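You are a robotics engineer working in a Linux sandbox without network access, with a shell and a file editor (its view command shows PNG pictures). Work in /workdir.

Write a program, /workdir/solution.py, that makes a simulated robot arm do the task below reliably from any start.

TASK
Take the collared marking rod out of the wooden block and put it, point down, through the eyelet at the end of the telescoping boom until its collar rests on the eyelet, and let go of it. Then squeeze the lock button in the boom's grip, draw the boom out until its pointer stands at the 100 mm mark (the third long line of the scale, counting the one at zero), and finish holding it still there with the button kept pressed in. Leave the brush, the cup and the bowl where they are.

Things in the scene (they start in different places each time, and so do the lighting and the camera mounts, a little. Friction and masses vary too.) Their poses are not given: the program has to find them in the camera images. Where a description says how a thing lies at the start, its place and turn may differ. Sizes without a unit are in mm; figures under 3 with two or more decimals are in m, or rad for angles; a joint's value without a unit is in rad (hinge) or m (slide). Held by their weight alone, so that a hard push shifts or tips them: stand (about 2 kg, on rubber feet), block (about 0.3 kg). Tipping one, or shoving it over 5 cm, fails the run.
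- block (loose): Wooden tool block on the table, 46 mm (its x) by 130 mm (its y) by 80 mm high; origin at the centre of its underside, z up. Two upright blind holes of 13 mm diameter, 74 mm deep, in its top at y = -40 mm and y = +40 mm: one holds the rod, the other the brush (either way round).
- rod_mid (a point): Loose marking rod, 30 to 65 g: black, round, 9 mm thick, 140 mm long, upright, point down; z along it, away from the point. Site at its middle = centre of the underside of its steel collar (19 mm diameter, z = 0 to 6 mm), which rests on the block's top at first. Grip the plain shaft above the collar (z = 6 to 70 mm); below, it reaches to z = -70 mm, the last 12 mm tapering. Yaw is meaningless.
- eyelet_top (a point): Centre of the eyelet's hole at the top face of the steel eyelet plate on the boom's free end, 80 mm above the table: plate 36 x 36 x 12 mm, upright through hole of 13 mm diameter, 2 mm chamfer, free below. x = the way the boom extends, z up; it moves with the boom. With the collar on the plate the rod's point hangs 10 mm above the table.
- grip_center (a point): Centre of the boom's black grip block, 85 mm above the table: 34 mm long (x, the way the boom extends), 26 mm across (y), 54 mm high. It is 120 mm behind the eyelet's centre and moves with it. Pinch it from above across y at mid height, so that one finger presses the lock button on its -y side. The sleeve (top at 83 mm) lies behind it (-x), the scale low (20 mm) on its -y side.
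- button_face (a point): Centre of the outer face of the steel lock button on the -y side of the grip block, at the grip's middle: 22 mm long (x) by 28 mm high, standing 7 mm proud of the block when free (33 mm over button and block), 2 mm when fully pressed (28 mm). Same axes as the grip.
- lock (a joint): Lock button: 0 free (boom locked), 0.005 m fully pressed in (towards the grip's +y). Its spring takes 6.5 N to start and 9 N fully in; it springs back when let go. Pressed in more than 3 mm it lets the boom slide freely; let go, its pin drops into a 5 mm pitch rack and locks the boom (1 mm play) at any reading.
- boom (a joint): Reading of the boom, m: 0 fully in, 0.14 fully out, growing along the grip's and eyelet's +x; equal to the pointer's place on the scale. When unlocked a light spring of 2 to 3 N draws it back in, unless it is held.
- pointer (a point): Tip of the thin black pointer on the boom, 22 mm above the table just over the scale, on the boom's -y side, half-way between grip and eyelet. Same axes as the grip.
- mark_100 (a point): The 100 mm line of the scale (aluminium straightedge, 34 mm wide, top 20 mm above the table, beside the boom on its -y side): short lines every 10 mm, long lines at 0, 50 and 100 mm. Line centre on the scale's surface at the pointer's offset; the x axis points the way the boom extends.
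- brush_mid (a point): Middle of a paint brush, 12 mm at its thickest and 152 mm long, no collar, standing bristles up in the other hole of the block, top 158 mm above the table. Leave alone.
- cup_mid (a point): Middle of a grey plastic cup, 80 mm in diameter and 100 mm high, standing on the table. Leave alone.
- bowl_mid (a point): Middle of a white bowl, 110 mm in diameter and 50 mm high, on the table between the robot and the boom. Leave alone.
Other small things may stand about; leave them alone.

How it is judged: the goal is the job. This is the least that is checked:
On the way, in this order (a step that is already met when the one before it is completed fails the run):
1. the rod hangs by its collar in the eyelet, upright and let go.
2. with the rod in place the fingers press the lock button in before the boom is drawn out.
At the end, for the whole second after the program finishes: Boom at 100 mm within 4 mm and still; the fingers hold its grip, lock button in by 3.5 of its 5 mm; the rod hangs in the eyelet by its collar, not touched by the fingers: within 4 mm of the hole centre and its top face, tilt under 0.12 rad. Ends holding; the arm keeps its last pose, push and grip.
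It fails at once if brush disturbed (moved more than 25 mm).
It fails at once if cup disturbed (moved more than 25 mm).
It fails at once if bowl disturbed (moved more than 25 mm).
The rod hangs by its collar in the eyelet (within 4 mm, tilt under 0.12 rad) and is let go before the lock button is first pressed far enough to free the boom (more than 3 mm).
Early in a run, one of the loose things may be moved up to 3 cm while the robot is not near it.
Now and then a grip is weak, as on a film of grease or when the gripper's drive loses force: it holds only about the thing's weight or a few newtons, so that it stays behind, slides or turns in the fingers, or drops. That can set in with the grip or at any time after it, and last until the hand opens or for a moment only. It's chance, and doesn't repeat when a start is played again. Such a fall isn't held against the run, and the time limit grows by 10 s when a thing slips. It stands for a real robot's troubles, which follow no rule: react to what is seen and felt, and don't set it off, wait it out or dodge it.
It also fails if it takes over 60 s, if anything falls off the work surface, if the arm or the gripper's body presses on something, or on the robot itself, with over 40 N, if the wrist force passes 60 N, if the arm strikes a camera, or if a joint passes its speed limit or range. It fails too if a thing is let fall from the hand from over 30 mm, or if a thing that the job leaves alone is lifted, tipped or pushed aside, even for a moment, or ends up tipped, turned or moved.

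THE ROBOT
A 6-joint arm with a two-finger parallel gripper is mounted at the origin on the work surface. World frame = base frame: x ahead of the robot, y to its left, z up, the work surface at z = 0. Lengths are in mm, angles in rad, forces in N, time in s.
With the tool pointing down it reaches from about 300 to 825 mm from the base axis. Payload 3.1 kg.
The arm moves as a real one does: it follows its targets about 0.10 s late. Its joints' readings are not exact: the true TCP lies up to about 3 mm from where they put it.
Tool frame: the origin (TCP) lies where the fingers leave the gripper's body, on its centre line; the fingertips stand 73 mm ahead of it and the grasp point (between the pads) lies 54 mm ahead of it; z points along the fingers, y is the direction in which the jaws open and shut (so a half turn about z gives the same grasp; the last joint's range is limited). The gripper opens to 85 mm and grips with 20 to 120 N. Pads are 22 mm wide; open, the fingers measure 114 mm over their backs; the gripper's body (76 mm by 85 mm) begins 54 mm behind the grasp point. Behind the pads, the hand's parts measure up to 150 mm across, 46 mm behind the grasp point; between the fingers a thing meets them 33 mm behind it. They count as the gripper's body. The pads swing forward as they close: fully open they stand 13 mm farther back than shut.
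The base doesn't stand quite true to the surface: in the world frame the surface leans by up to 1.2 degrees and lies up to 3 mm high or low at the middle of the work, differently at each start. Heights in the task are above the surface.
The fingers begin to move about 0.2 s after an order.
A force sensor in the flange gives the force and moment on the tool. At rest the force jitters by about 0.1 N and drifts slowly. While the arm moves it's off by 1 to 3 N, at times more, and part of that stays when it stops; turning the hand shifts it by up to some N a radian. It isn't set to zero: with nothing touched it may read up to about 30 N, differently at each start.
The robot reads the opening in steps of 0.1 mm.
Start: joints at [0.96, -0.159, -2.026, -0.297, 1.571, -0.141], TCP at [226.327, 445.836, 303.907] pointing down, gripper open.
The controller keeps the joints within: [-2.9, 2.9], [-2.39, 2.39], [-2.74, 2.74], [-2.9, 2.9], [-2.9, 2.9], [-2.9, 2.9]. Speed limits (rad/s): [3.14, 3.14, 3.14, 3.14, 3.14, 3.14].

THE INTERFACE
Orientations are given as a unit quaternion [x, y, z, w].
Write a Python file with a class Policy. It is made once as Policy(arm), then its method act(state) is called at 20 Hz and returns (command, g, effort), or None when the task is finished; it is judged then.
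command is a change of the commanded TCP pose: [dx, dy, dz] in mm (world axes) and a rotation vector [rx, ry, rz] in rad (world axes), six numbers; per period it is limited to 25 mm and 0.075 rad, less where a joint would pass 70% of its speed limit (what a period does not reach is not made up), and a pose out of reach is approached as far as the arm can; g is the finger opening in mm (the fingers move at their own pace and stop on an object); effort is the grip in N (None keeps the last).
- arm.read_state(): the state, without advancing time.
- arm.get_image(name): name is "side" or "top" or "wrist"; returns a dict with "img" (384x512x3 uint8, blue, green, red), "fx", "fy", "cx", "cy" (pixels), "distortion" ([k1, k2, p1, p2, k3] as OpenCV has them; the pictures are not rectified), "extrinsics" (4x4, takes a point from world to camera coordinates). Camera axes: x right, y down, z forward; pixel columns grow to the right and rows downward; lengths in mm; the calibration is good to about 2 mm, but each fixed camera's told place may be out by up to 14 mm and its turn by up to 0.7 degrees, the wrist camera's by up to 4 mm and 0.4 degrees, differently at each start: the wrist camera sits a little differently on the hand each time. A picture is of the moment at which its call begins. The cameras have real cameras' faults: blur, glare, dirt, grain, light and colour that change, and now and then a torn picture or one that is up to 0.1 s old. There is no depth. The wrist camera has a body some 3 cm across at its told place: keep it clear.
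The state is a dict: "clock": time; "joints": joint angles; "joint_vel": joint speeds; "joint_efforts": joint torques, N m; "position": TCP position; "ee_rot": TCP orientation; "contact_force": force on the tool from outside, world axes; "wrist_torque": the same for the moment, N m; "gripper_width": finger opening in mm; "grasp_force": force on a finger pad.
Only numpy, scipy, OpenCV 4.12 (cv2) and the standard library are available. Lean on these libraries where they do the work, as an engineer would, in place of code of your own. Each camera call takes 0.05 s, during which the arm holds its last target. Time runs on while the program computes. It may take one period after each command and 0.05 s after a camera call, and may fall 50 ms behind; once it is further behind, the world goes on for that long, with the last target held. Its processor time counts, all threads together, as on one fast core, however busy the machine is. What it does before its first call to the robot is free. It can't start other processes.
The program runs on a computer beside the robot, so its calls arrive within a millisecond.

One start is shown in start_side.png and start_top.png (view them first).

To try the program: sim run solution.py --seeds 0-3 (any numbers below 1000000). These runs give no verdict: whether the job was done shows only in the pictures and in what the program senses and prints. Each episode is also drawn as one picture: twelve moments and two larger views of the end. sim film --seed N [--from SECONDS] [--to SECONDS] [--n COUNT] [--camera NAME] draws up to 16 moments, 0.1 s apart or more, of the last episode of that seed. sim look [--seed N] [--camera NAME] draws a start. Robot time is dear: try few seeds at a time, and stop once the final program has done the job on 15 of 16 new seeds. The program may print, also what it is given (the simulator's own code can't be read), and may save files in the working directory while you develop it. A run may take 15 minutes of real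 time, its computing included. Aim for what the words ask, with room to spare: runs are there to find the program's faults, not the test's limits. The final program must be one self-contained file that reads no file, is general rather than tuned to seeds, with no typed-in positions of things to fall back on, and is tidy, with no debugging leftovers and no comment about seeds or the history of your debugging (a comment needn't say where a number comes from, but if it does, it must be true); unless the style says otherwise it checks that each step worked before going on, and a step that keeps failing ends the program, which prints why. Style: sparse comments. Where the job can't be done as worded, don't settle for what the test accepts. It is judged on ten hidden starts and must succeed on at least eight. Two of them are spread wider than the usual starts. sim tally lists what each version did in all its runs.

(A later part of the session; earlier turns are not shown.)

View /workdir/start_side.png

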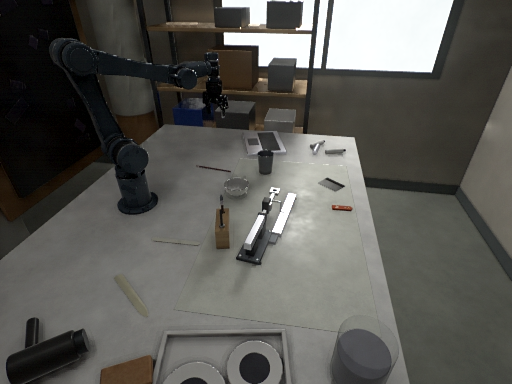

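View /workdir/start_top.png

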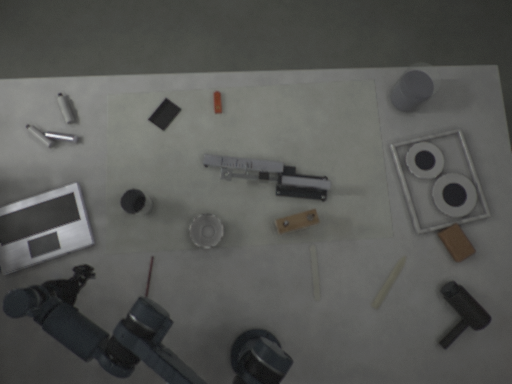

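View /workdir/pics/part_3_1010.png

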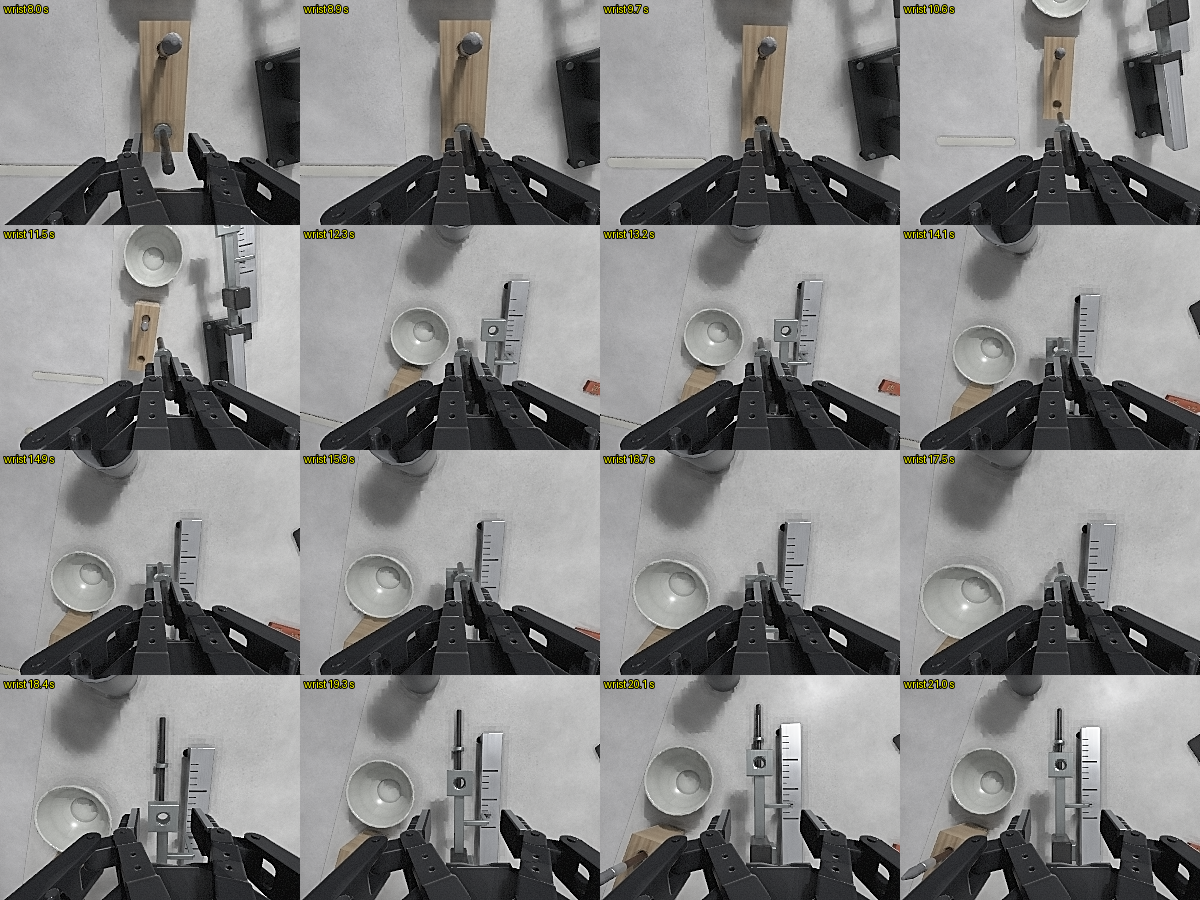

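```bash
cd /workdir && cat > exp.py <<'E'

_ib = Policy.inspect_boom
def ib(self):
    r = yield from _ib(self)
    raise Failure('stop')
Policy.inspect_boom = ib
E
cat work.py exp.py shim.py > dev2.py; sim run dev2.py --seeds 1010 | grep -v ' at '; cat show2.py
```

```text
seed 1010: ran (31.81 s, 0.81 s of it while the program computed)
  peaks (forces smoothed over 0.04 s; joint_speed as a share of its limit): {'wrist_N': 4.1, 'joint_speed': 0.34}
  printed:
     3.79 shift [-0.19 -1.11 -2.39] 0.89
     4.03 stand [559.48  61.94 -10.05] [110.19  -0.3   -0.02] 49.42 0.29 0.35 0.98
    3.6 s, finding the stand: the scale and the boom were not made out
     8.68 shift [-0.12 -0.    0.01] 0.89
     8.96 stand [ 680.02 -315.84    7.12] [-77.68  -0.01   0.03] 60.4 0.08 0.09 0.86
    8.5 s, finding the stand: the scale and the boom were not made out
    13.51 shift [ 0.11  0.   -0.01] 0.89
    13.78 stand [559.83  89.76   4.36] [109.35  -0.18  -0.59] 24.52 0.92 0.99 0.82
    15.58 block [425.09 -45.13   1.41   1.61] 1.0
    15.58 collar 0.88 [ 0.43 -0.81] 0.83
    15.58 collar 0.1 [-3.5   2.27] 0.25
    17.03 collar 0.89 [-0.01 -0.24] 0.83
    18.83 gripped 0.16 46.18 7.62 44.81
    19.73 slid [ 5 24] 0.85
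    22.75 held [ 0.05 -0.39 42.92] 1.16 0.18 0.84
    22.81 stand [559.57  89.94   4.03] [109.68  -0.37  -1.18] 24.88 0.86 0.92 0.0
    27.56 lowered 2.76 [-2.45  0.78  6.02] 7.62 45.21
    30.46 stand [560.18  89.93   3.45] [109.24  -0.21  -0.98] 24.54 0.83 0.9 0.83
    30.46 hangs [-0.58 -0.21] 0.2 1.0
    Gave up: stop
    END 30.3 39_27
seed 1010 drawn, picture: /workdir/pics/film_79_1010.png
1 run
from show import *
import glob
tags=sys.argv[1].split(',');x0,x1,y0,y1,k=eval(sys.argv[2]);ims=[]
for key in sys.argv[3:]:
    for i,(tag,t,raw,o,ok) in enumerate(pickle.load(open('d/run_%s.pkl'%key,'rb'))):
        if tag in tags:
            im=draw(S.View(*raw),o,ok,k)[y0*k:y1*k,x0*k:x1*k].copy();cv2.putText(im,f'{key} {i} {t:.1f}',(5,20),0,.6,(0,255,255),2);ims.append(im)
grid(ims,min(len(ims),1900//ims[0].shape[1]))
```

```bash
cd /workdir && python3 show2.py stand 0,512,0,384,1 39_27 2>&1; cat show.py; grep -h ' stand ' all.txt | awk '{print $(NF-2),$(NF-1)}' | sort -n | head -40; ls d | wc -l
```

View /workdir/m.png

```text
import sys,pickle,numpy as np,cv2
import work as S
def draw(v,o,ok,k,txt=''):
    im=cv2.resize(np.clip(v.img*min(2,150/np.median(v.img)),0,255).astype(np.uint8),None,fx=k,fy=k,interpolation=cv2.INTER_CUBIC)
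    if o is not None:
        for i,u in enumerate(v.project(o[:,:3])):
            cv2.circle(im,tuple(np.round((u+.5)*k-.5).astype(int)),1,(0,255,0) if ok is None or ok[i] else (0,0,255),-1)
    return im
def grid(ims,n):
    while len(ims)%n: ims.append(ims[0]*0)
    cv2.imwrite('m.png',np.vstack([np.hstack(ims[i:i+n]) for i in range(0,len(ims),n)]))
if __name__=='__main__':
    L=pickle.load(open('d/run_%s.pkl'%sys.argv[1],'rb'))
    idx=eval(sys.argv[2]) if len(sys.argv)>2 else range(len(L))
    ims=[]
    for i in idx:
        tag,t,raw,o,ok=L[i]
        im=draw(S.View(*raw),o,ok,2)[:700,340:800].copy();cv2.putText(im,f'{i} {tag} {t:.1f}',(5,20),0,.6,(0,255,255),2);ims.append(im)
    grid(ims,4)
0.47 0.49
0.54 0.62
0.56 0.57
0.57 0.57
0.6 0.4
0.6 0.45
0.6 0.53
0.6 0.54
0.61 0.41
0.61 0.51
0.61 0.52
0.61 0.53
0.61 0.63
0.62 0.49
0.62 0.51
0.62 0.52
0.62 0.53
0.62 0.53
0.62 0.53
0.62 0.61
0.63 0.51
0.63 0.52
0.63 0.52
0.63 0.53
0.63 0.53
0.63 0.53
0.63 0.63
0.64 0.5
0.64 0.52
0.64 0.52
0.64 0.52
0.64 0.53
0.64 0.58
0.64 0.59
0.64 0.6
0.66 0.47
0.66 0.51
0.66 0.52
0.66 0.52
0.66 0.53
31
```

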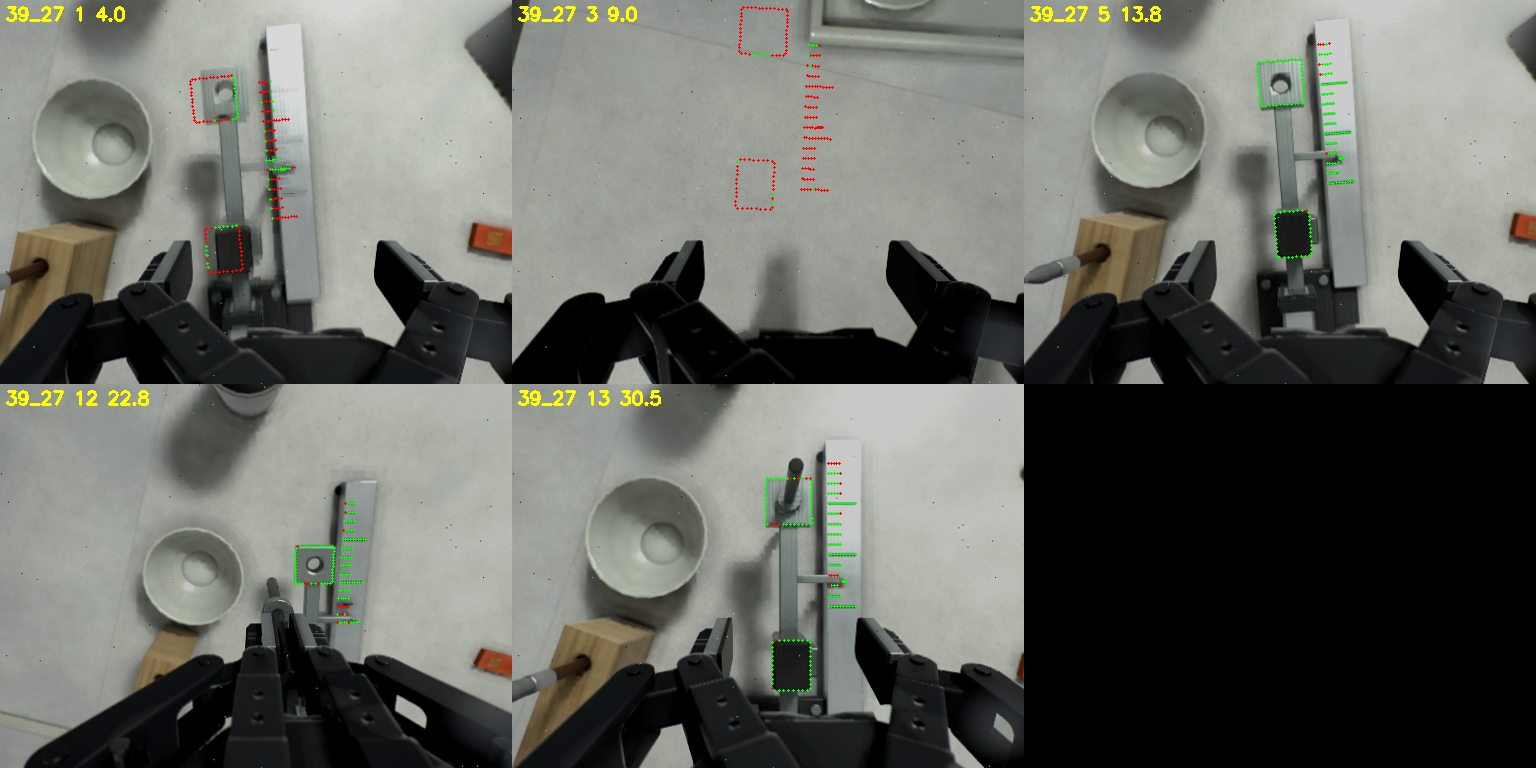

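```bash
cd /workdir && python3 - <<'E'
import pickle,glob,numpy as np
rows=[]
for f in glob.glob('d/run_*.pkl'):
    try: L=pickle.load(open(f,'rb'))
    except Exception as e: continue
    import work as S
    n=len(S.SCALE);k=0
    for tag,t,raw,o,ok in L:
        if tag=='stand':
            rows.append((f[6:-4],k,round(t,1),len(o)-n,round(ok[:n].mean(),2),round(ok[n:].mean(),2), round(ok[n:n+48].mean(),2)));k+=1
for r in rows: print(r)
E
grep -h lowered all.txt | tail -40
```

```bash
cd /workdir && sim run solution.py --seeds 1010 | head -8; sim film --seed 1010 --from 27 --to 34 --n 12 --camera top
```

```text
('5_9', 0, 4.6, 92, np.float64(0.93), np.float64(0.66), np.float64(0.79))
('5_9', 1, 18.0, 48, np.float64(0.98), np.float64(0.71), np.float64(0.71))
('5_9', 2, 26.6, 92, np.float64(0.89), np.float64(0.9), np.float64(0.96))
('5_9', 3, 30.0, 92, np.float64(0.47), np.float64(0.49), np.float64(0.56))
('5_9', 4, 34.1, 92, np.float64(0.62), np.float64(0.53), np.float64(0.56))
('5_9', 5, 34.7, 92, np.float64(0.63), np.float64(0.52), np.float64(0.56))
('39_28', 0, 4.4, 92, np.float64(0.94), np.float64(0.85), np.float64(0.88))
('39_28', 1, 43.8, 92, np.float64(0.96), np.float64(0.87), np.float64(0.75))
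('39_28', 2, 47.1, 92, np.float64(0.88), np.float64(0.52), np.float64(0.54))
('39_28', 3, 49.9, 92, np.float64(0.67), np.float64(0.48), np.float64(0.5))
('39_28', 4, 50.6, 92, np.float64(0.69), np.float64(0.48), np.float64(0.5))
('2_15', 0, 4.1, 92, np.float64(0.98), np.float64(0.84), np.float64(0.73))
('2_15', 1, 13.6, 48, np.float64(0.86), np.float64(0.58), np.float64(0.58))
('2_15', 2, 22.2, 92, np.float64(0.99), np.float64(0.91), np.float64(0.83))
('2_15', 3, 25.5, 92, np.float64(0.87), np.float64(0.62), np.float64(0.6))
('2_15', 4, 28.3, 92, np.float64(0.63), np.float64(0.53), np.float64(0.5))
('2_15', 5, 29.0, 92, np.float64(0.64), np.float64(0.52), np.float64(0.48))
('57_15', 0, 4.5, 92, np.float64(0.99), np.float64(0.72), np.float64(0.77))
('64_7', 0, 5.0, 92, np.float64(0.94), np.float64(0.96), np.float64(0.94))
('32_4', 0, 4.3, 92, np.float64(0.98), np.float64(0.93), np.float64(1.0))
('8_57', 0, 4.4, 92, np.float64(0.94), np.float64(0.95), np.float64(1.0))
('8_57', 1, 13.6, 48, np.float64(0.92), np.float64(0.83), np.float64(0.83))
('8_57', 2, 22.4, 92, np.float64(0.94), np.float64(0.85), np.float64(0.77))
('8_57', 3, 25.7, 92, np.float64(0.73), np.float64(0.49), np.float64(0.54))
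('8_57', 4, 29.3, 92, np.float64(0.63), np.float64(0.51), np.float64(0.52))
('8_57', 5, 30.0, 92, np.float64(0.62), np.float64(0.52), np.float64(0.52))
('40_28', 0, 4.5, 92, np.float64(0.98), np.float64(0.93), np.float64(0.88))
('40_28', 1, 13.7, 48, np.float64(0.84), np.float64(0.9), np.float64(0.9))
('40_28', 2, 22.5, 92, np.float64(0.94), np.float64(0.6), np.float64(0.54))
('40_28', 3, 25.8, 92, np.float64(0.98), np.float64(0.59), np.float64(0.6))
('40_28', 4, 28.9, 92, np.float64(0.64), np.float64(0.58), np.float64(0.6))
('40_28', 5, 29.5, 92, np.float64(0.64), np.float64(0.59), np.float64(0.6))
('29_65', 0, 5.0, 92, np.float64(0.99), np.float64(1.0), np.float64(1.0))
('29_65', 1, 15.2, 48, np.float64(0.88), np.float64(0.83), np.float64(0.83))
('29_65', 2, 23.6, 92, np.float64(0.91), np.float64(0.93), np.float64(0.88))
('29_65', 3, 26.9, 92, np.float64(0.92), np.float64(0.52), np.float64(0.52))
('29_65', 4, 29.3, 92, np.float64(0.66), np.float64(0.52), np.float64(0.5))
('29_65', 5, 30.0, 92, np.float64(0.64), np.float64(0.5), np.float64(0.5))
('28_44', 0, 4.3, 92, np.float64(0.98), np.float64(0.95), np.float64(0.92))
('10_40', 0, 4.7, 92, np.float64(0.97), np.float64(0.8), np.float64(0.77))
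('10_40', 1, 14.8, 48, np.float64(0.89), np.float64(0.62), np.float64(0.62))
('10_40', 2, 23.0, 92, np.float64(0.94), np.float64(0.82), np.float64(0.65))
('10_40', 3, 26.3, 92, np.float64(0.9), np.float64(0.59), np.float64(0.62))
('10_40', 4, 29.4, 92, np.float64(0.68), np.float64(0.59), np.float64(0.62))
('10_40', 5, 30.0, 92, np.float64(0.68), np.float64(0.6), np.float64(0.62))
('7_11', 0, 4.8, 92, np.float64(0.93), np.float64(0.96), np.float64(0.92))
('7_11', 1, 14.9, 48, np.float64(0.88), np.float64(0.79), np.float64(0.79))
('7_11', 2, 24.3, 92, np.float64(0.91), np.float64(0.96), np.float64(0.92))
('7_11', 3, 27.8, 92, np.float64(0.66), np.float64(0.59), np.float64(0.58))
('7_11', 4, 31.0, 92, np.float64(0.56), np.float64(0.57), np.float64(0.52))
('7_11', 5, 31.6, 92, np.float64(0.57), np.float64(0.57), np.float64(0.52))
('2_2', 0, 4.1, 92, np.float64(0.94), np.float64(0.93), np.float64(0.96))
('2_2', 1, 13.2, 48, np.float64(0.88), np.float64(0.85), np.float64(0.85))
('2_2', 2, 22.4, 92, np.float64(0.94), np.float64(0.83), np.float64(0.77))
('2_2', 3, 25.6, 92, np.float64(0.73), np.float64(0.55), np.float64(0.54))
('2_2', 4, 29.5, 92, np.float64(0.72), np.float64(0.53), np.float64(0.54))
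('2_2', 5, 30.2, 92, np.float64(0.72), np.float64(0.54), np.float64(0.54))
('5_53', 0, 4.0, 86, np.float64(0.93), np.float64(0.95), np.float64(0.94))
('5_53', 1, 13.0, 86, np.float64(0.66), np.float64(0.58), np.float64(0.88))
('5_53', 2, 14.1, 86, np.float64(0.72), np.float64(0.53), np.float64(0.88))
('5_53', 3, 20.8, 86, np.float64(0.93), np.float64(0.97), np.float64(0.94))
('5_53', 4, 22.5, 86, np.float64(0.87), np.float64(0.72), np.float64(0.62))
('5_53', 5, 24.1, 86, np.float64(0.91), np.float64(0.36), np.float64(0.38))
('5_53', 6, 25.8, 86, np.float64(0.68), np.float64(0.55), np.float64(0.58))
('5_53', 7, 26.6, 86, np.float64(0.66), np.float64(0.57), np.float64(0.6))
('25_60', 0, 5.0, 92, np.float64(0.99), np.float64(0.98), np.float64(0.96))
('25_3', 0, 4.9, 92, np.float64(0.98), np.float64(0.89), np.float64(0.88))
('25_3', 1, 14.0, 48, np.float64(0.88), np.float64(0.73), np.float64(0.73))
('25_3', 2, 22.9, 92, np.float64(0.93), np.float64(0.89), np.float64(0.79))
('25_3', 3, 25.9, 92, np.float64(0.89), np.float64(0.42), np.float64(0.5))
('25_3', 4, 28.9, 92, np.float64(0.7), np.float64(0.47), np.float64(0.38))
('25_3', 5, 29.4, 92, np.float64(0.7), np.float64(0.5), np.float64(0.4))
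('25_3', 6, 29.9, 92, np.float64(0.74), np.float64(0.53), np.float64(0.46))
('25_3', 7, 30.5, 92, np.float64(0.69), np.float64(0.53), np.float64(0.5))
('25_3', 8, 31.1, 92, np.float64(0.7), np.float64(0.52), np.float64(0.48))
('25_3', 9, 31.6, 92, np.float64(0.71), np.float64(0.52), np.float64(0.48))
('22_68', 0, 4.9, 92, np.float64(0.93), np.float64(0.92), np.float64(0.96))
('22_68', 1, 14.4, 48, np.float64(0.91), np.float64(0.88), np.float64(0.88))
('22_68', 2, 22.8, 92, np.float64(1.0), np.float64(0.9), np.float64(0.92))
('22_68', 3, 26.1, 92, np.float64(0.77), np.float64(0.61), np.float64(0.58))
('22_68', 4, 29.8, 92, np.float64(0.67), np.float64(0.57), np.float64(0.58))
('22_68', 5, 30.5, 92, np.float64(0.71), np.float64(0.6), np.float64(0.58))
('20_89', 0, 5.3, 92, np.float64(0.96), np.float64(0.77), np.float64(0.9))
('20_89', 1, 14.6, 48, np.float64(0.83), np.float64(0.5), np.float64(0.5))
('20_89', 2, 22.8, 92, np.float64(0.94), np.float64(0.93), np.float64(0.9))
('20_89', 3, 26.4, 92, np.float64(0.81), np.float64(0.62), np.float64(0.58))
('20_89', 4, 30.1, 92, np.float64(0.64), np.float64(0.6), np.float64(0.62))
('20_89', 5, 30.8, 92, np.float64(0.66), np.float64(0.63), np.float64(0.62))
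('25_16', 0, 5.0, 92, np.float64(0.96), np.float64(0.89), np.float64(0.79))
('25_16', 1, 14.5, 48, np.float64(0.84), np.float64(0.62), np.float64(0.62))
('25_16', 2, 22.8, 92, np.float64(0.94), np.float64(0.91), np.float64(0.85))
('25_16', 3, 26.2, 92, np.float64(0.83), np.float64(0.53), np.float64(0.56))
('25_16', 4, 29.7, 92, np.float64(0.96), np.float64(0.88), np.float64(0.77))
('25_16', 5, 32.9, 92, np.float64(0.91), np.float64(0.55), np.float64(0.52))
('25_16', 6, 35.3, 92, np.float64(0.67), np.float64(0.59), np.float64(0.56))
('25_16', 7, 35.9, 92, np.float64(0.66), np.float64(0.57), np.float64(0.56))
('19_113', 0, 5.0, 92, np.float64(0.96), np.float64(0.95), np.float64(0.9))
('19_113', 1, 15.4, 48, np.float64(0.84), np.float64(0.77), np.float64(0.77))
('19_113', 2, 23.6, 92, np.float64(0.94), np.float64(0.79), np.float64(0.62))
('19_113', 3, 26.9, 92, np.float64(0.7), np.float64(0.47), np.float64(0.44))
('19_113', 4, 29.4, 92, np.float64(0.6), np.float64(0.4), np.float64(0.4))
('19_113', 5, 30.1, 92, np.float64(0.61), np.float64(0.41), np.float64(0.4))
('14_47', 0, 4.3, 92, np.float64(0.99), np.float64(0.93), np.float64(0.96))
('14_47', 1, 13.8, 48, np.float64(0.8), np.float64(0.81), np.float64(0.81))
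('14_47', 2, 22.4, 92, np.float64(0.93), np.float64(0.92), np.float64(0.85))
('14_47', 3, 25.7, 92, np.float64(0.79), np.float64(0.49), np.float64(0.5))
('14_47', 4, 29.0, 92, np.float64(0.7), np.float64(0.49), np.float64(0.54))
('14_47', 5, 29.7, 92, np.float64(0.68), np.float64(0.5), np.float64(0.54))
('34_22', 0, 4.2, 92, np.float64(0.93), np.float64(0.61), np.float64(0.65))
('34_22', 1, 13.8, 48, np.float64(0.9), np.float64(0.77), np.float64(0.77))
('34_22', 2, 22.1, 92, np.float64(0.84), np.float64(0.82), np.float64(0.9))
('34_22', 3, 25.4, 92, np.float64(0.54), np.float64(0.62), np.float64(0.6))
('34_22', 4, 29.1, 92, np.float64(0.63), np.float64(0.63), np.float64(0.6))
('34_22', 5, 29.8, 92, np.float64(0.62), np.float64(0.61), np.float64(0.6))
('39_27', 0, 4.0, 92, np.float64(0.29), np.float64(0.35), np.float64(0.31))
('39_27', 1, 9.0, 92, np.float64(0.08), np.float64(0.09), np.float64(0.1))
('39_27', 2, 13.8, 92, np.float64(0.92), np.float64(0.99), np.float64(1.0))
('39_27', 3, 22.8, 48, np.float64(0.86), np.float64(0.92), np.float64(0.92))
('39_27', 4, 30.5, 92, np.float64(0.83), np.float64(0.9), np.float64(0.85))
    18.07 lowered 7.62 [-3.18 -0.45  9.47] 7.62 45.4
    19.21 lowered -1.11 [-2.56  0.53  7.  ] 7.62 45.13
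    18.59 lowered 1.24 [-0.93 -0.11  5.68] 7.62 44.99
    19.83 lowered -1.05 [-2.17  0.74  7.69] 7.62 45.46
    18.75 lowered -2.8 [-0.96  0.1   5.67] 7.62 45.22
    19.78 lowered -2.09 [-0.51 -2.46  7.63] 7.62 45.39
    18.87 lowered 0.49 [-1.77  0.15  7.4 ] 7.62 45.49
    18.82 lowered -6.33 [-0.65  0.32  1.1 ] 8.75 5.3
    19.72 lowered -0.89 [-0.24 -2.42  5.79] 7.62 45.1
    19.52 lowered 0.9 [-1.28  0.06  6.34] 7.62 45.31
    19.04 lowered -2.86 [-3.54  0.06  7.65] 7.62 45.35
    20.54 lowered -3.11 [-2.1  -0.16  5.89] 7.62 45.07
    20.18 lowered 2.64 [-2.41 -0.97  7.13] 7.62 45.83
    18.88 lowered -0.09 [-1.97  0.17  6.81] 7.62 45.29
    20.20 lowered -1.8 [-1.05 -0.57  6.2 ] 7.62 45.08
    19.77 lowered 0.95 [-2.46 -0.95  8.14] 7.62 45.55
    22.95 lowered 1.92 [-2.32  0.53  7.7 ] 7.62 45.24
```

```text
seed 1010: stopped at 60.00 s: out of time (60.0 s, 1.57 s of it while the program computed)
  peaks (forces smoothed over 0.04 s; joint_speed as a share of its limit): {'wrist_N': 18.59, 'joint_speed': 0.41}
  printed:
    20.4 s, hanging the rod in the eyelet: the rod is not in the eyelet
    36.5 s, hanging the rod in the eyelet: the hand met something on its way
    55.5 s, hanging the rod in the eyelet: the rod is not in the eyelet
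seed 1010 drawn, picture: /workdir/pics/film_80_1010.png
1 run
picture: /workdir/pics/part_5_1010.png
```

```bash
cd /workdir && sim film --seed 1010 --from 32 --to 37 --n 9 --camera wrist; sim film --seed 1010 --from 33 --to 36.5 --n 6 --camera top
```

View /workdir/pics/part_5_1010.png

```text
picture: /workdir/pics/part_6_1010.png
picture: /workdir/pics/part_7_1010.png
```

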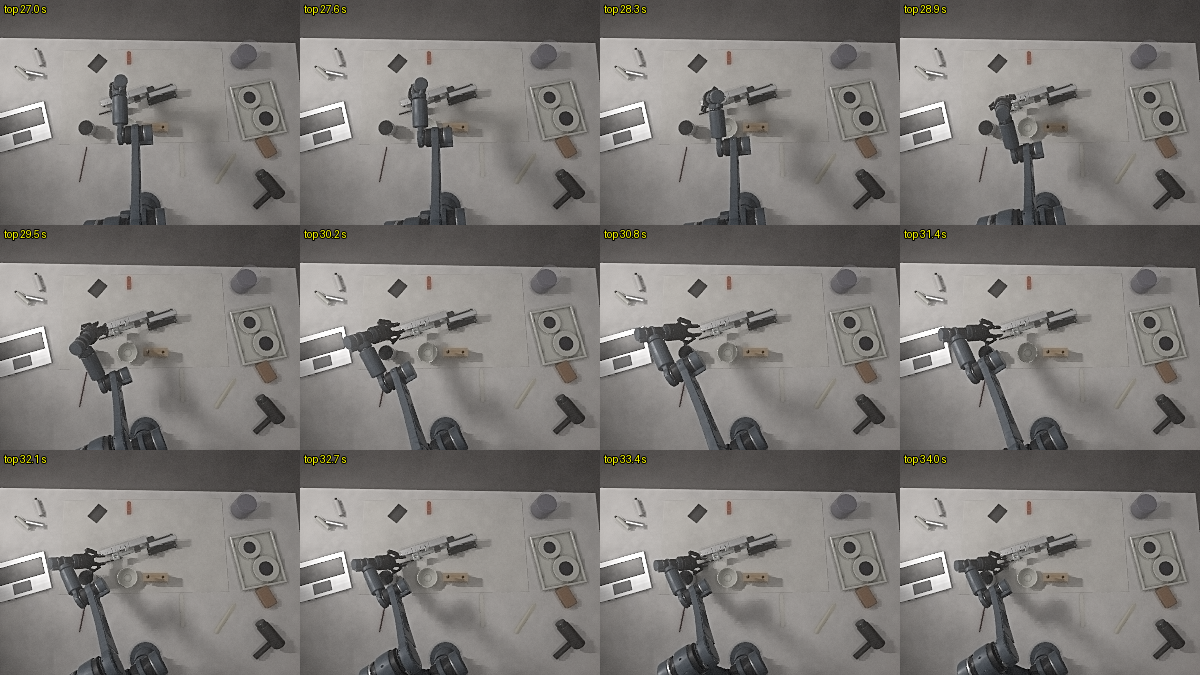

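View /workdir/pics/part_6_1010.png

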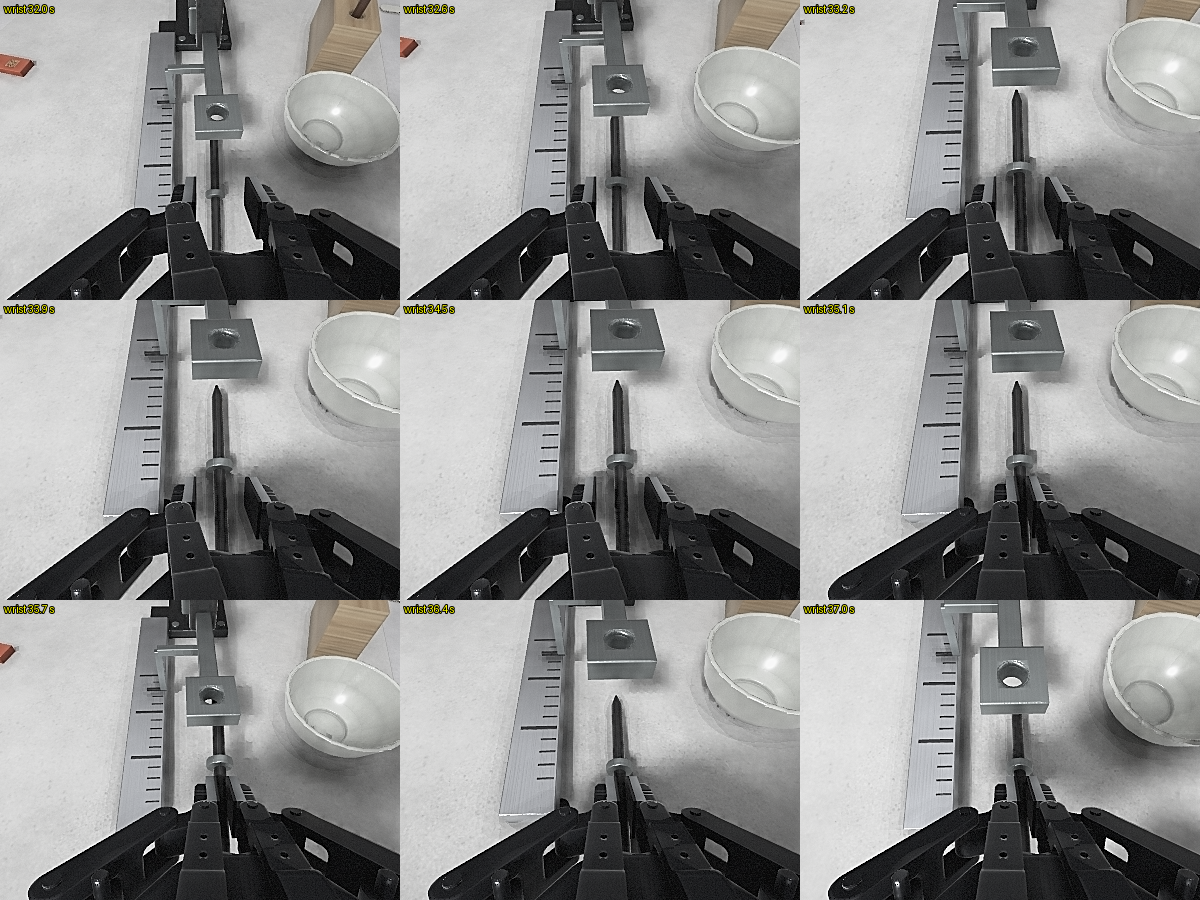

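```bash
cd /workdir && cat > idle.py <<'E'
class Policy:
    def __init__(self, arm): pass
    def act(self, s):
        return None if s['clock'] > 12 else ([0]*6, 85, None)
E
sim run idle.py --seeds 1008-1011 | grep ^seed | head -4; sim tally | tail -5
```

```text
seed 1008: ran (13.35 s)
seed 1009: ran (13.35 s)
seed 1010: ran (13.35 s)
seed 1011: ran (13.35 s)
version 23, solution.py: 8 runs, on seeds 200-207; peak wrist force 28 N, highest fall 0 mm, largest shift of a thing to be left alone 4 mm
version 24, solution.py as it stands: 15 runs, on seeds 200,346,1000-1011; peak wrist force 27 N, highest fall 60 mm, largest shift of a thing to be left alone 15 mm
version 25, dev2.py: 1 runs, on seeds 1004; peak wrist force 1 N, highest fall 0 mm, largest shift of a thing to be left alone 0 mm
version 26, dev2.py: 1 runs, on seeds 1010; peak wrist force 4 N, highest fall 0 mm, largest shift of a thing to be left alone 4 mm
version 27, idle.py: 4 runs, on seeds 1008-1011; peak wrist force 0 N, highest fall 0 mm, largest shift of a thing to be left alone 0 mm
```

```bash
cd /workdir && cat > exp.py <<'E'

_sf = Policy.set_fingers
def sf(self, o):
    if STAGE == 0: raise Failure('stop')
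    yield from _sf(self, o)
    yield from self.wait(0.5)
    if STAGE == 1: raise Failure('stop')
Policy.set_fingers = sf
def ins(self):
    raise Failure('stop')
    yield
Policy.insert = ins
E
for s in 0 1 2; do (cat work.py; echo "STAGE=$s"; cat exp.py shim.py) > dev2.py; sim run dev2.py --seeds 1009 | grep -E 'block|collar|gripped|slid|END'; sim tally | tail -1; done
```

```text
     6.94 block [476.08 -43.6   -2.28   1.57] 1.0
     6.94 collar 0.26 [ 2.59 -3.61] 0.33
     6.94 collar 0.93 [-0.06  0.6 ] 1.0
     8.34 collar 0.93 [-0.27 -1.55] 1.0
    END 9.6 30_58
version 28, dev2.py: 1 runs, on seeds 1009; peak wrist force 2 N, highest fall 0 mm, largest shift of a thing to be left alone 0 mm
     7.03 block [476.08 -43.61  -2.26   1.57] 1.0
     7.03 collar 0.26 [ 2.54 -3.69] 0.38
     7.03 collar 0.93 [-0.07  0.64] 1.0
     8.43 collar 0.93 [-0.26 -1.58] 1.0
    END 10.8 30_58
version 29, dev2.py: 1 runs, on seeds 1009; peak wrist force 2 N, highest fall 0 mm, largest shift of a thing to be left alone 0 mm
     6.87 block [476.09 -43.56  -2.27   1.57] 1.0
     6.87 collar 0.26 [ 2.44 -4.1 ] 0.38
     6.87 collar 0.93 [-0.1   0.57] 1.0
     8.22 collar 0.93 [-0.27 -1.63] 1.0
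    10.62 gripped 0.13 46.19 7.62 44.74
    11.52 slid [ 5 24] 0.89
    END 12.5 30_58
version 30, dev2.py: 1 runs, on seeds 1009; peak wrist force 3 N, highest fall 0 mm, largest shift of a thing to be left alone 4 mm
```

```bash
cd /workdir && cat > exp.py <<'E'

_gt = Policy.go_to
def gt(self, position, rotation=None, speed=300.0, limit=np.inf):
    if speed == 150 and not hasattr(self, 'ref'):
        self.ref = position + 160 * UP
        yield from _gt(self, self.ref)
        LOG('before', self.look(), None, None)
    yield from _gt(self, position, rotation, speed, limit)
    if speed == 150: self.zero_force(); self.trace = True
Policy.go_to = gt
_c = Policy.command
def c(self, *a):
    if getattr(self, 'trace', 0): print('%.2f' % self.state['clock'], self.state['position'].round(1), self.force().round(1), self.state['gripper_width'])
    yield from _c(self, *a)
Policy.command = c
def ins(self):
    self.trace = False
    yield from _gt(self, self.ref)
    LOG('before', self.look(), None, None)
    raise Failure('stop')
Policy.insert = ins
E
cat work.py exp.py shim.py > dev2.py; sim run dev2.py --seeds 1009 | grep -v ' at '; sim tally | tail -1; python3 show2.py before 190,350,20,260,4 30_58
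```

View /workdir/m.png

```text
seed 1009: ran (24.57 s, 0.27 s of it while the program computed)
  peaks (forces smoothed over 0.04 s; joint_speed as a share of its limit): {'wrist_N': 2.83, 'joint_speed': 0.26}
  printed:
     4.38 shift [ 0.97  1.79 -0.29] 0.89
     4.67 stand [589.93  52.6    2.37] [87.03 -0.04 -0.31] 54.44 0.99 0.89 0.86
     6.97 block [476.09 -43.62  -2.2    1.57] 1.0
     6.97 collar 0.26 [ 2.41 -4.03] 0.38
     6.97 collar 0.93 [-0.08  0.68] 1.0
     8.37 collar 0.93 [-0.28 -1.57] 1.0
     9.97 before
    11.87 [475.8  -4.6 178.2] [0. 0. 0.] 40.0
    11.92 [475.7  -4.6 178.1] [ 0.2 -0.   0.1] 40.0
    11.97 [475.7  -4.6 178.1] [ 0.1 -0.1  0. ] 40.0
    12.02 [475.7  -4.6 178. ] [ 0.3  0.1 -0.1] 40.0
    12.07 [475.6  -4.6 178. ] [0.2 0.1 0.1] 40.0
    12.12 [475.6  -4.6 177.9] [ 0.3  0.  -0. ] 34.125
    12.17 [475.6  -4.6 177.9] [ 0.3 -0.3 -0.2] 26.75
    12.22 [475.6  -4.6 177.9] [ 0.2 -0.5 -0.3] 19.25
    12.27 [475.6  -4.6 177.8] [ 0.3 -0.3 -0.2] 11.75
    12.32 [475.7  -4.6 178.1] [ 0.8 -0.6  0.7] 7.625
    12.37 [475.7  -4.6 178. ] [ 0.5 -0.4  0.4] 7.625
    12.42 [475.7  -4.6 178. ] [ 0.3 -0.3  0.8] 7.625
    12.47 gripped 0.13 46.15 7.62 44.71
    12.47 [475.7  -4.6 178. ] [ 0.1 -0.1  0.9] 7.625
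    12.67  !! w 7.6->8.4 f 45->17 [476.  -5. 178.]
    12.67 [475.6  -4.6 177.9] [ 0.6 -0.4  0.1] 8.375
    12.72 [475.6  -4.6 177.9] [ 0.6 -0.4  0.2] 8.375
    12.77 [475.3  -4.6 177.9] [ 1.1 -0.4  0.5] 8.375
    12.82 [473.8  -4.3 178.2] [ 0.2 -0.5 -1.4] 8.375
    12.87 [472.6  -4.1 180.1] [-0.4  0.5 -3.6] 8.375
    12.92 [473.   -4.2 184.9] [-0.2  1.1 -1.5] 8.375
    12.97 [473.5  -4.2 190.3] [-0.3  0.8 -0.8] 8.375
    13.02 [473.7  -4.3 194.7] [-0.2  1.1 -0.6] 8.375
    13.07 [473.9  -4.3 198.5] [-1.2  0.2 -1.7] 8.375
    13.12 [474.3  -4.4 201.6] [-0.6  0.  -0.8] 8.375
    13.17 [474.6  -4.4 203.3] [-0.3  0.2 -0.6] 8.375
    13.37 slid [ 5 24] 0.91
    13.22 [474.7  -4.4 203.9] [0. 0. 0.] 8.375
    13.42 [475.   -4.5 204.8] [-0.5  0.6 -0.4] 8.375
    13.47 [475.   -4.5 204.8] [-0.7  0.6 -0.3] 8.375
    13.52 [475.2  -4.5 204.9] [-0.8  0.5 -0.8] 8.375
    13.57 [476.3  -4.7 205.2] [-0.5 -0.7  0.2] 8.375
    13.62 [477.3  -4.8 204.9] [-0.3  0.1  0.1] 8.375
    13.67 [477.5  -4.9 203.2] [-0.4  0.1  0.2] 8.375
    13.72 [477.2  -4.8 200.6] [-0.2  0.1 -0.2] 8.375
    13.77 [476.8  -4.8 197.9] [ 0.2  0.5 -0.4] 8.375
    13.82 [476.5  -4.7 195.5] [0.1 0.5 0.2] 8.375
    13.87 [476.3  -4.7 193.2] [0.3 0.2 0. ] 8.375
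    13.92 [476.1  -4.7 191. ] [-0.3 -0.  -0.5] 8.375
    13.97 [476.   -4.6 188.9] [ 0.1  0.3 -0.8] 8.375
    14.02 [475.9  -4.6 187. ] [ 0.4 -0.  -0.6] 8.375
    14.07 [475.8  -4.6 185.2] [ 0.5  0.7 -0.1] 8.375
    14.12 [475.7  -4.6 183.7] [ 0.3  0.5 -0.1] 8.375
    14.17 [475.7  -4.6 182.5] [0.7 0.4 0.4] 8.375
    14.22 [475.7  -4.5 181.6] [ 0.8 -0.4 -0. ] 8.375
    14.27 [475.7  -4.5 180.9] [ 0.4 -0.7 -0.4] 8.375
    14.32 [475.7  -4.5 180.3] [-0.1 -0.3  0.1] 8.375
    14.37 [475.7  -4.5 179.8] [-0.4 -0.4  0.7] 8.375
    14.42 [475.7  -4.5 179.2] [ 0.1 -0.6  0.4] 8.375
    14.47 [475.7  -4.5 178.7] [-0.  -0.8  0.3] 8.375
    14.52 [475.6  -4.5 178.2] [0.2 0.  0.1] 8.375
    14.57 [475.6  -4.5 178.1] [ 0.   0.1 -0.3] 8.375
    14.62 [475.6  -4.5 178.3] [ 0.6 -0.3  0.1] 8.375
    14.67 [475.5  -4.5 178.1] [ 0.5 -0.2 -0.2] 8.375
    14.72 [475.6  -4.5 178.3] [ 1.1 -0.3  0.4] 8.375
    14.77 [475.6  -4.5 178.2] [ 0.8 -0.2  0.1] 14.375
    14.82 [475.7  -4.5 178.3] [ 1.  -0.3  0.4] 21.750000000000004
    14.87 [475.6  -4.5 178.2] [ 0.9 -0.1  0.1] 29.25
    14.92 [475.6  -4.5 178.3] [ 1.  -0.   0.5] 36.625
    14.97 [475.6  -4.5 178.2] [ 1.  -0.1  0.3] 39.875
    15.02 [475.6  -4.5 178.2] [1.  0.  0.5] 40.0
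    15.07 [475.6  -4.5 178.2] [ 0.9 -0.1  0.4] 40.0
    15.1 s, hanging the rod in the eyelet: the rod did not come up with the hand
    15.12 [475.6  -4.5 178.2] [1.1 0.2 0.9] 40.0
    15.17 [475.6  -4.5 178.3] [ 1.3 -0.2  0.7] 40.0
    15.22 [475.4  -4.5 178. ] [1.1 0.3 0.7] 40.0
    15.27 [474.3  -4.3 178. ] [ 0.5 -0.1 -0.8] 40.0
    15.32 [473.1  -4.1 179.6] [ 0.6  0.4 -0.8] 40.0
    15.37 [472.9  -4.1 183.9] [ 0.2  0.4 -1.1] 45.875
    15.42 [473.2  -4.1 190. ] [ 0.  -0.4 -0.2] 53.25
    15.47 [473.4  -4.1 196.8] [ 0.5 -1.4 -0.3] 60.5
    15.52 [473.6  -4.2 204.1] [ 0.4 -1.   1. ] 67.75
    15.57 [473.7  -4.2 211.6] [1.  0.4 1.1] 74.625
    15.62 [473.8  -4.2 219.2] [0.5 0.7 0.1] 81.125
    15.67 [474.   -4.2 226.4] [0.4 0.2 0.2] 84.875
    15.72 [474.1  -4.2 232.9] [0.2 1.  0.7] 85.0
    15.77 [474.1  -4.2 238.5] [ 0.6  1.2 -0.2] 85.0
    15.82 [474.2  -4.2 242.8] [ 0.2 -0.2 -0.2] 85.0
    15.87 [474.4  -4.3 245.8] [ 0.6 -1.2  0.2] 85.0
    15.92 [474.7  -4.8 247.3] [ 0.1 -0.2 -0.3] 85.0
    15.97 [475.1  -6.3 247.9] [ 0.4  0.9 -0.8] 85.0
    16.02 [475.9  -9.3 249.2] [-0.   0.8 -1.2] 85.0
    16.07 [477.4 -13.8 251.2] [0.2 1.3 0.4] 85.0
    16.12 [479.1 -19.6 252.3] [ 1.2  0.8 -0.7] 85.0
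    16.17 [480.8 -26.2 252.8] [0.6 0.7 0.6] 85.0
    16.22 [482.6 -33.5 253.2] [-0.   1.9 -0.1] 85.0
    16.27 [484.5 -41.6 253.7] [ 0.3  0.7 -0.7] 85.0
    16.32 [486.3 -50.2 254.1] [ 0.3  0.4 -0.6] 85.0
    16.37 [488.2 -57.8 254.6] [0.9 0.4 0.7] 85.0
    16.42 [490. -65. 255.] [-0.   0.5  1.4] 85.0
    16.47 [491.6 -71.7 255.4] [-0.4  0.2  0.3] 85.0
    16.52 [492.9 -77.9 255.7] [-0.3  0.1 -0.6] 85.0
    16.57 [493.7 -83.7 256. ] [0.  0.8 0.6] 85.0
    16.62 [494.2 -88.1 255.9] [-0.1 -3.9  0.8] 85.0
    16.67 [494.9 -86.9 255.7] [0.5 0.1 0.6] 85.0
    16.72 [495.4 -85.6 255.5] [ 0.1 -0.1 -0.4] 85.0
    16.77 [495.7 -84.5 255.3] [ 0.5 -0.4  0.4] 85.0
    16.82 [495.9 -83.5 255.2] [-0.2 -1.   0.3] 85.0
    16.87 [496.1 -82.5 255.2] [ 0.4 -1.3  0.1] 85.0
    16.92 [496.2 -82.2 255.1] [0.5 0.4 0.5] 85.0
    16.97 [496.2 -82.7 255. ] [ 0.5 -0.9  0.5] 85.0
    17.02 [496.3 -82.6 255. ] [ 0.5 -0.6  0.5] 85.0
    17.07 [496.3 -82.4 254.9] [ 0.4 -0.9  0.6] 85.0
    17.12 [496.4 -82.3 255. ] [ 0.1 -1.1  0.1] 85.0
    17.17 [496.4 -82.3 254.9] [ 0.2 -0.8  0.2] 85.0
    17.22 [496.4 -82.2 254.9] [ 0.3 -0.6  0.3] 85.0
    17.42 block [476.27 -43.41  -2.25   1.57] 0.96
    17.42 collar 0.1 [ 2.99 -3.05] 0.29
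    17.42 collar 0.93 [-1.01  0.37] 1.0
    17.27 [496.4 -82.3 254.9] [-0.  -0.9  0.5] 85.0
    17.47 [496.3 -82.9 254.9] [-0.4 -0.2  0. ] 85.0
    17.52 [496.3 -82.8 254.9] [-0.3 -0.2 -0.1] 85.0
    17.57 [496.4 -82.9 254.9] [ 0.7  0.1 -0.3] 85.0
    17.62 [495.8 -83.2 254.8] [-0.2 -0.   0.1] 85.0
    17.67 [494.2 -81.4 253.8] [-0.5 -4.6  0.6] 85.0
    17.72 [492.9 -73.2 252.5] [ 1.1  0.6 -0.3] 85.0
    17.77 [491.4 -65.1 251.5] [ 0.7  0.7 -0.4] 85.0
    17.82 [489.6 -57.3 250.4] [0.  0.9 0.2] 85.0
    17.87 [487.6 -49.4 249.3] [-0.2  0.1 -0.3] 85.0
    17.92 [485.6 -41.3 248.1] [-0.6 -0.5 -0. ] 85.0
    17.97 [483.7 -33.1 246.9] [-0.1 -1.1 -0. ] 85.0
    18.02 [481.9 -24.8 245.9] [ 0.6 -0.4 -0.3] 85.0
    18.07 [480.3 -16.4 244.9] [ 0.1  0.2 -0.7] 85.0
    18.12 [479.  -10.3 244.2] [ 0.7 -0.2  0.1] 85.0
    18.17 [477.9  -6.3 243.5] [ 0.8  0.9 -0.5] 85.0
    18.22 [477.   -3.8 243. ] [-0.1  0.3 -0.1] 85.0
    18.27 [476.5  -3.  242.8] [-0.6  0.5  0.1] 85.0
    18.32 [476.2  -2.8 242.8] [-0.3 -0.  -0.3] 85.0
    18.37 [476.   -2.9 242.8] [-0.3  0.1  0.1] 85.0
    18.42 [475.9  -3.  242.8] [-0.2 -0.3 -0. ] 85.0
    18.47 [475.8  -3.  242.8] [-0.2 -0.2 -0.2] 85.0
    18.52 [475.7  -3.1 242.8] [-0.4 -0.1  0. ] 85.0
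    18.57 [475.6  -3.1 242.8] [-0.  -0.2 -0.2] 85.0
    18.77 collar 0.94 [ 0.13 -1.31] 1.0
    18.62 [475.6  -3.1 242.8] [-0.  -0.3  0. ] 85.0
    18.82 [475.5  -3.1 242.8] [-0.1 -0.4 -0. ] 85.0
    18.87 [475.5  -3.1 242.8] [ 0.4 -0.4  0.2] 85.0
    18.92 [475.5  -3.1 242.5] [ 0.1 -0.4  0.7] 85.0
    18.97 [475.9  -3.1 241. ] [ 0.6 -0.   2.1] 85.0
    19.02 [475.8  -3.1 236.7] [0.5 0.7 1.3] 79.5
    19.07 [475.6  -3.1 231. ] [ 0.  -0.1  0.5] 72.75
    19.12 [475.6  -3.1 224.9] [ 0.6 -0.3  0.4] 65.875
    19.17 [475.7  -3.1 218.3] [ 1.  -0.6 -0.4] 58.625
    19.22 [475.6  -3.1 211.4] [ 1.   0.3 -0.2] 51.12500000000001
    19.27 [475.6  -3.1 204.5] [-0.8 -0.7  0. ] 43.50000000000001
    19.32 [475.6  -3.1 198. ] [ 0.5 -0.2 -1. ] 40.125
    19.37 [475.5  -3.1 192. ] [ 0.3 -0.4 -0.1] 40.0
    19.42 [475.4  -3.1 187. ] [ 0.2 -0.2 -0.2] 40.0
    19.47 [475.4  -3.1 183.1] [-0.3 -0.3 -0.3] 40.0
    19.52 [475.4  -3.1 180.6] [ 0.1 -0.3 -0.3] 40.0
    19.57 [475.5  -3.1 179.4] [-0.3 -0.2 -0.2] 40.0
    19.62 [475.6  -3.1 179.1] [-0.2 -0.4  0.1] 40.0
    19.67 [475.7  -3.1 178.9] [-0.1 -0.1  0.1] 40.0
    19.72 [475.7  -3.1 178.7] [-0.3 -0.5  0.2] 40.0
    19.77 [475.7  -3.1 178.6] [-0.2 -0.2  0.1] 40.0
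    19.82 [475.7  -3.2 178.4] [ 0.1 -0.1 -0.1] 40.0
    19.87 [475.7  -3.4 178.3] [ 0.1  0.1 -0.1] 40.0
    19.92 [475.7  -3.6 178.2] [ 0.6  0.2 -0. ] 40.0
    19.97 [475.7  -3.9 178.1] [0.5 0.2 0. ] 40.0
    20.02 [475.6  -4.1 178. ] [0.5 0.5 0.3] 40.0
    20.07 [475.6  -4.2 178. ] [0.1 0.6 0.6] 40.0
    20.12 [475.6  -4.3 177.9] [0.7 0.3 0.2] 40.0
    20.17 [475.6  -4.3 177.9] [0. 0. 0.] 40.0
    20.22 [475.6  -4.4 177.9] [-0.1 -0.1 -0.2] 40.0
    20.27 [475.6  -4.4 177.9] [-0.1 -0.4 -0.3] 40.0
    20.32 [475.6  -4.4 177.9] [-0.2 -0.2 -0.1] 40.0
    20.37 [475.6  -4.4 177.9] [ 0.  -0.4 -0. ] 40.0
    20.42 [475.6  -4.5 177.9] [-0.2 -0.2  0. ] 34.125
    20.47 [475.6  -4.5 177.9] [ 0.1 -0.6 -0.2] 26.75
    20.52 [475.6  -4.5 177.9] [-0.1 -0.3 -0.3] 19.25
    20.57 [475.6  -4.5 177.9] [ 0.1 -0.4 -0.1] 11.75
    20.62 [475.7  -4.5 178. ] [ 0.3 -0.6  0.2] 7.625
    20.67 [475.7  -4.5 178. ] [ 0.4 -0.6  0.5] 7.625
    20.72 [475.7  -4.5 178. ] [ 0.1 -0.6  0.2] 7.625
    20.77 gripped 0.14 46.18 7.62 44.68
    20.77 [475.6  -4.5 177.9] [ 0.6 -0.8  1.2] 7.625
    20.97 [475.6  -4.5 177.9] [ 0.9 -0.4  1.9] 7.625
    21.02 [475.6  -4.5 177.9] [ 0.8 -0.6  1.5] 7.625
    21.07 [475.3  -4.5 177.9] [ 1.2 -0.7  1.6] 7.625
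    21.12 [473.6  -4.2 178.1] [ 0.7 -0.8 -1.7] 7.625
    21.17 [472.3  -3.9 179.6] [-1.1 -0.2 -3.4] 7.625
    21.22 [472.6  -4.  184.4] [-0.5 -0.2 -2.2] 7.625
    21.27 [473.1  -4.1 189.8] [-0.4 -0.6 -0.5] 7.625
    21.32 [473.3  -4.1 194.2] [-0.5 -0.1 -1.3] 7.625
    21.37 [473.5  -4.1 198.1] [-0.  -0.8 -1.4] 7.625
    21.42 [474.   -4.2 201.2] [-0.  -0.6 -0.7] 7.625
    21.47 [474.4  -4.3 203. ] [ 0.1 -0.4 -0.5] 7.625
    21.67 slid [ 5 24] 0.91
    21.52 [474.4  -4.3 203.6] [-0.5  0.3 -0.6] 7.625
    21.72 [474.8  -4.3 204.6] [-0.7  0.3 -0.8] 7.625
    21.77 [474.8  -4.3 205.1] [-0.7  0.5 -1.4] 7.625
    21.82 [474.8  -4.3 206.6] [-1.  -0.2 -2.3] 7.625
    21.87 [474.8  -4.3 209.7] [-0.7 -0.5 -2.2] 7.625
    21.92 [474.9  -4.4 214.4] [-1.3 -0.1 -2.5] 7.625
    21.97 [474.9  -4.4 220.2] [-1.  -1.1 -1.3] 7.625
    22.02 [474.9  -4.4 227.2] [-0.5 -0.7 -1.4] 7.625
    22.07 [474.9  -4.4 235.2] [ 0.5 -0.7 -2. ] 7.625
    22.12 [475.   -4.4 244.1] [ 0.1 -0.1 -1. ] 7.625
    22.17 [475.1  -4.4 253.5] [-0.5 -0.6 -1.3] 7.625
    22.22 [475.1  -4.4 263.2] [-0.2 -0.6 -1. ] 7.625
    22.27 [475.1  -4.4 273.1] [ 0.2 -0.2 -1.9] 7.625
    22.32 [475.   -4.4 283. ] [-0.1 -0.6 -0.6] 7.625
    22.37 [475.   -4.4 292.6] [ 0.6 -1.6 -0.8] 7.625
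    22.42 [475.   -4.4 301.8] [-0.2 -0.8 -1.6] 7.625
    22.47 [474.9  -4.3 310.4] [-1.  -1.9 -0.6] 7.625
    22.52 [474.8  -4.3 318.2] [-0.6 -1.1 -0.3] 7.625
    22.57 [474.8  -4.3 324.9] [-0.5 -0.1 -0.8] 7.625
    22.62 [474.8  -4.3 330.5] [-0.8 -0.2  0.3] 7.625
    23.27 before
    Gave up: stop
    END 23.1 30_58
seed 1009 drawn, picture: /workdir/pics/film_88_1009.png
1 run
version 31, dev2.py: 1 runs, on seeds 1009; peak wrist force 3 N, highest fall 0 mm, largest shift of a thing to be left alone 4 mm
```

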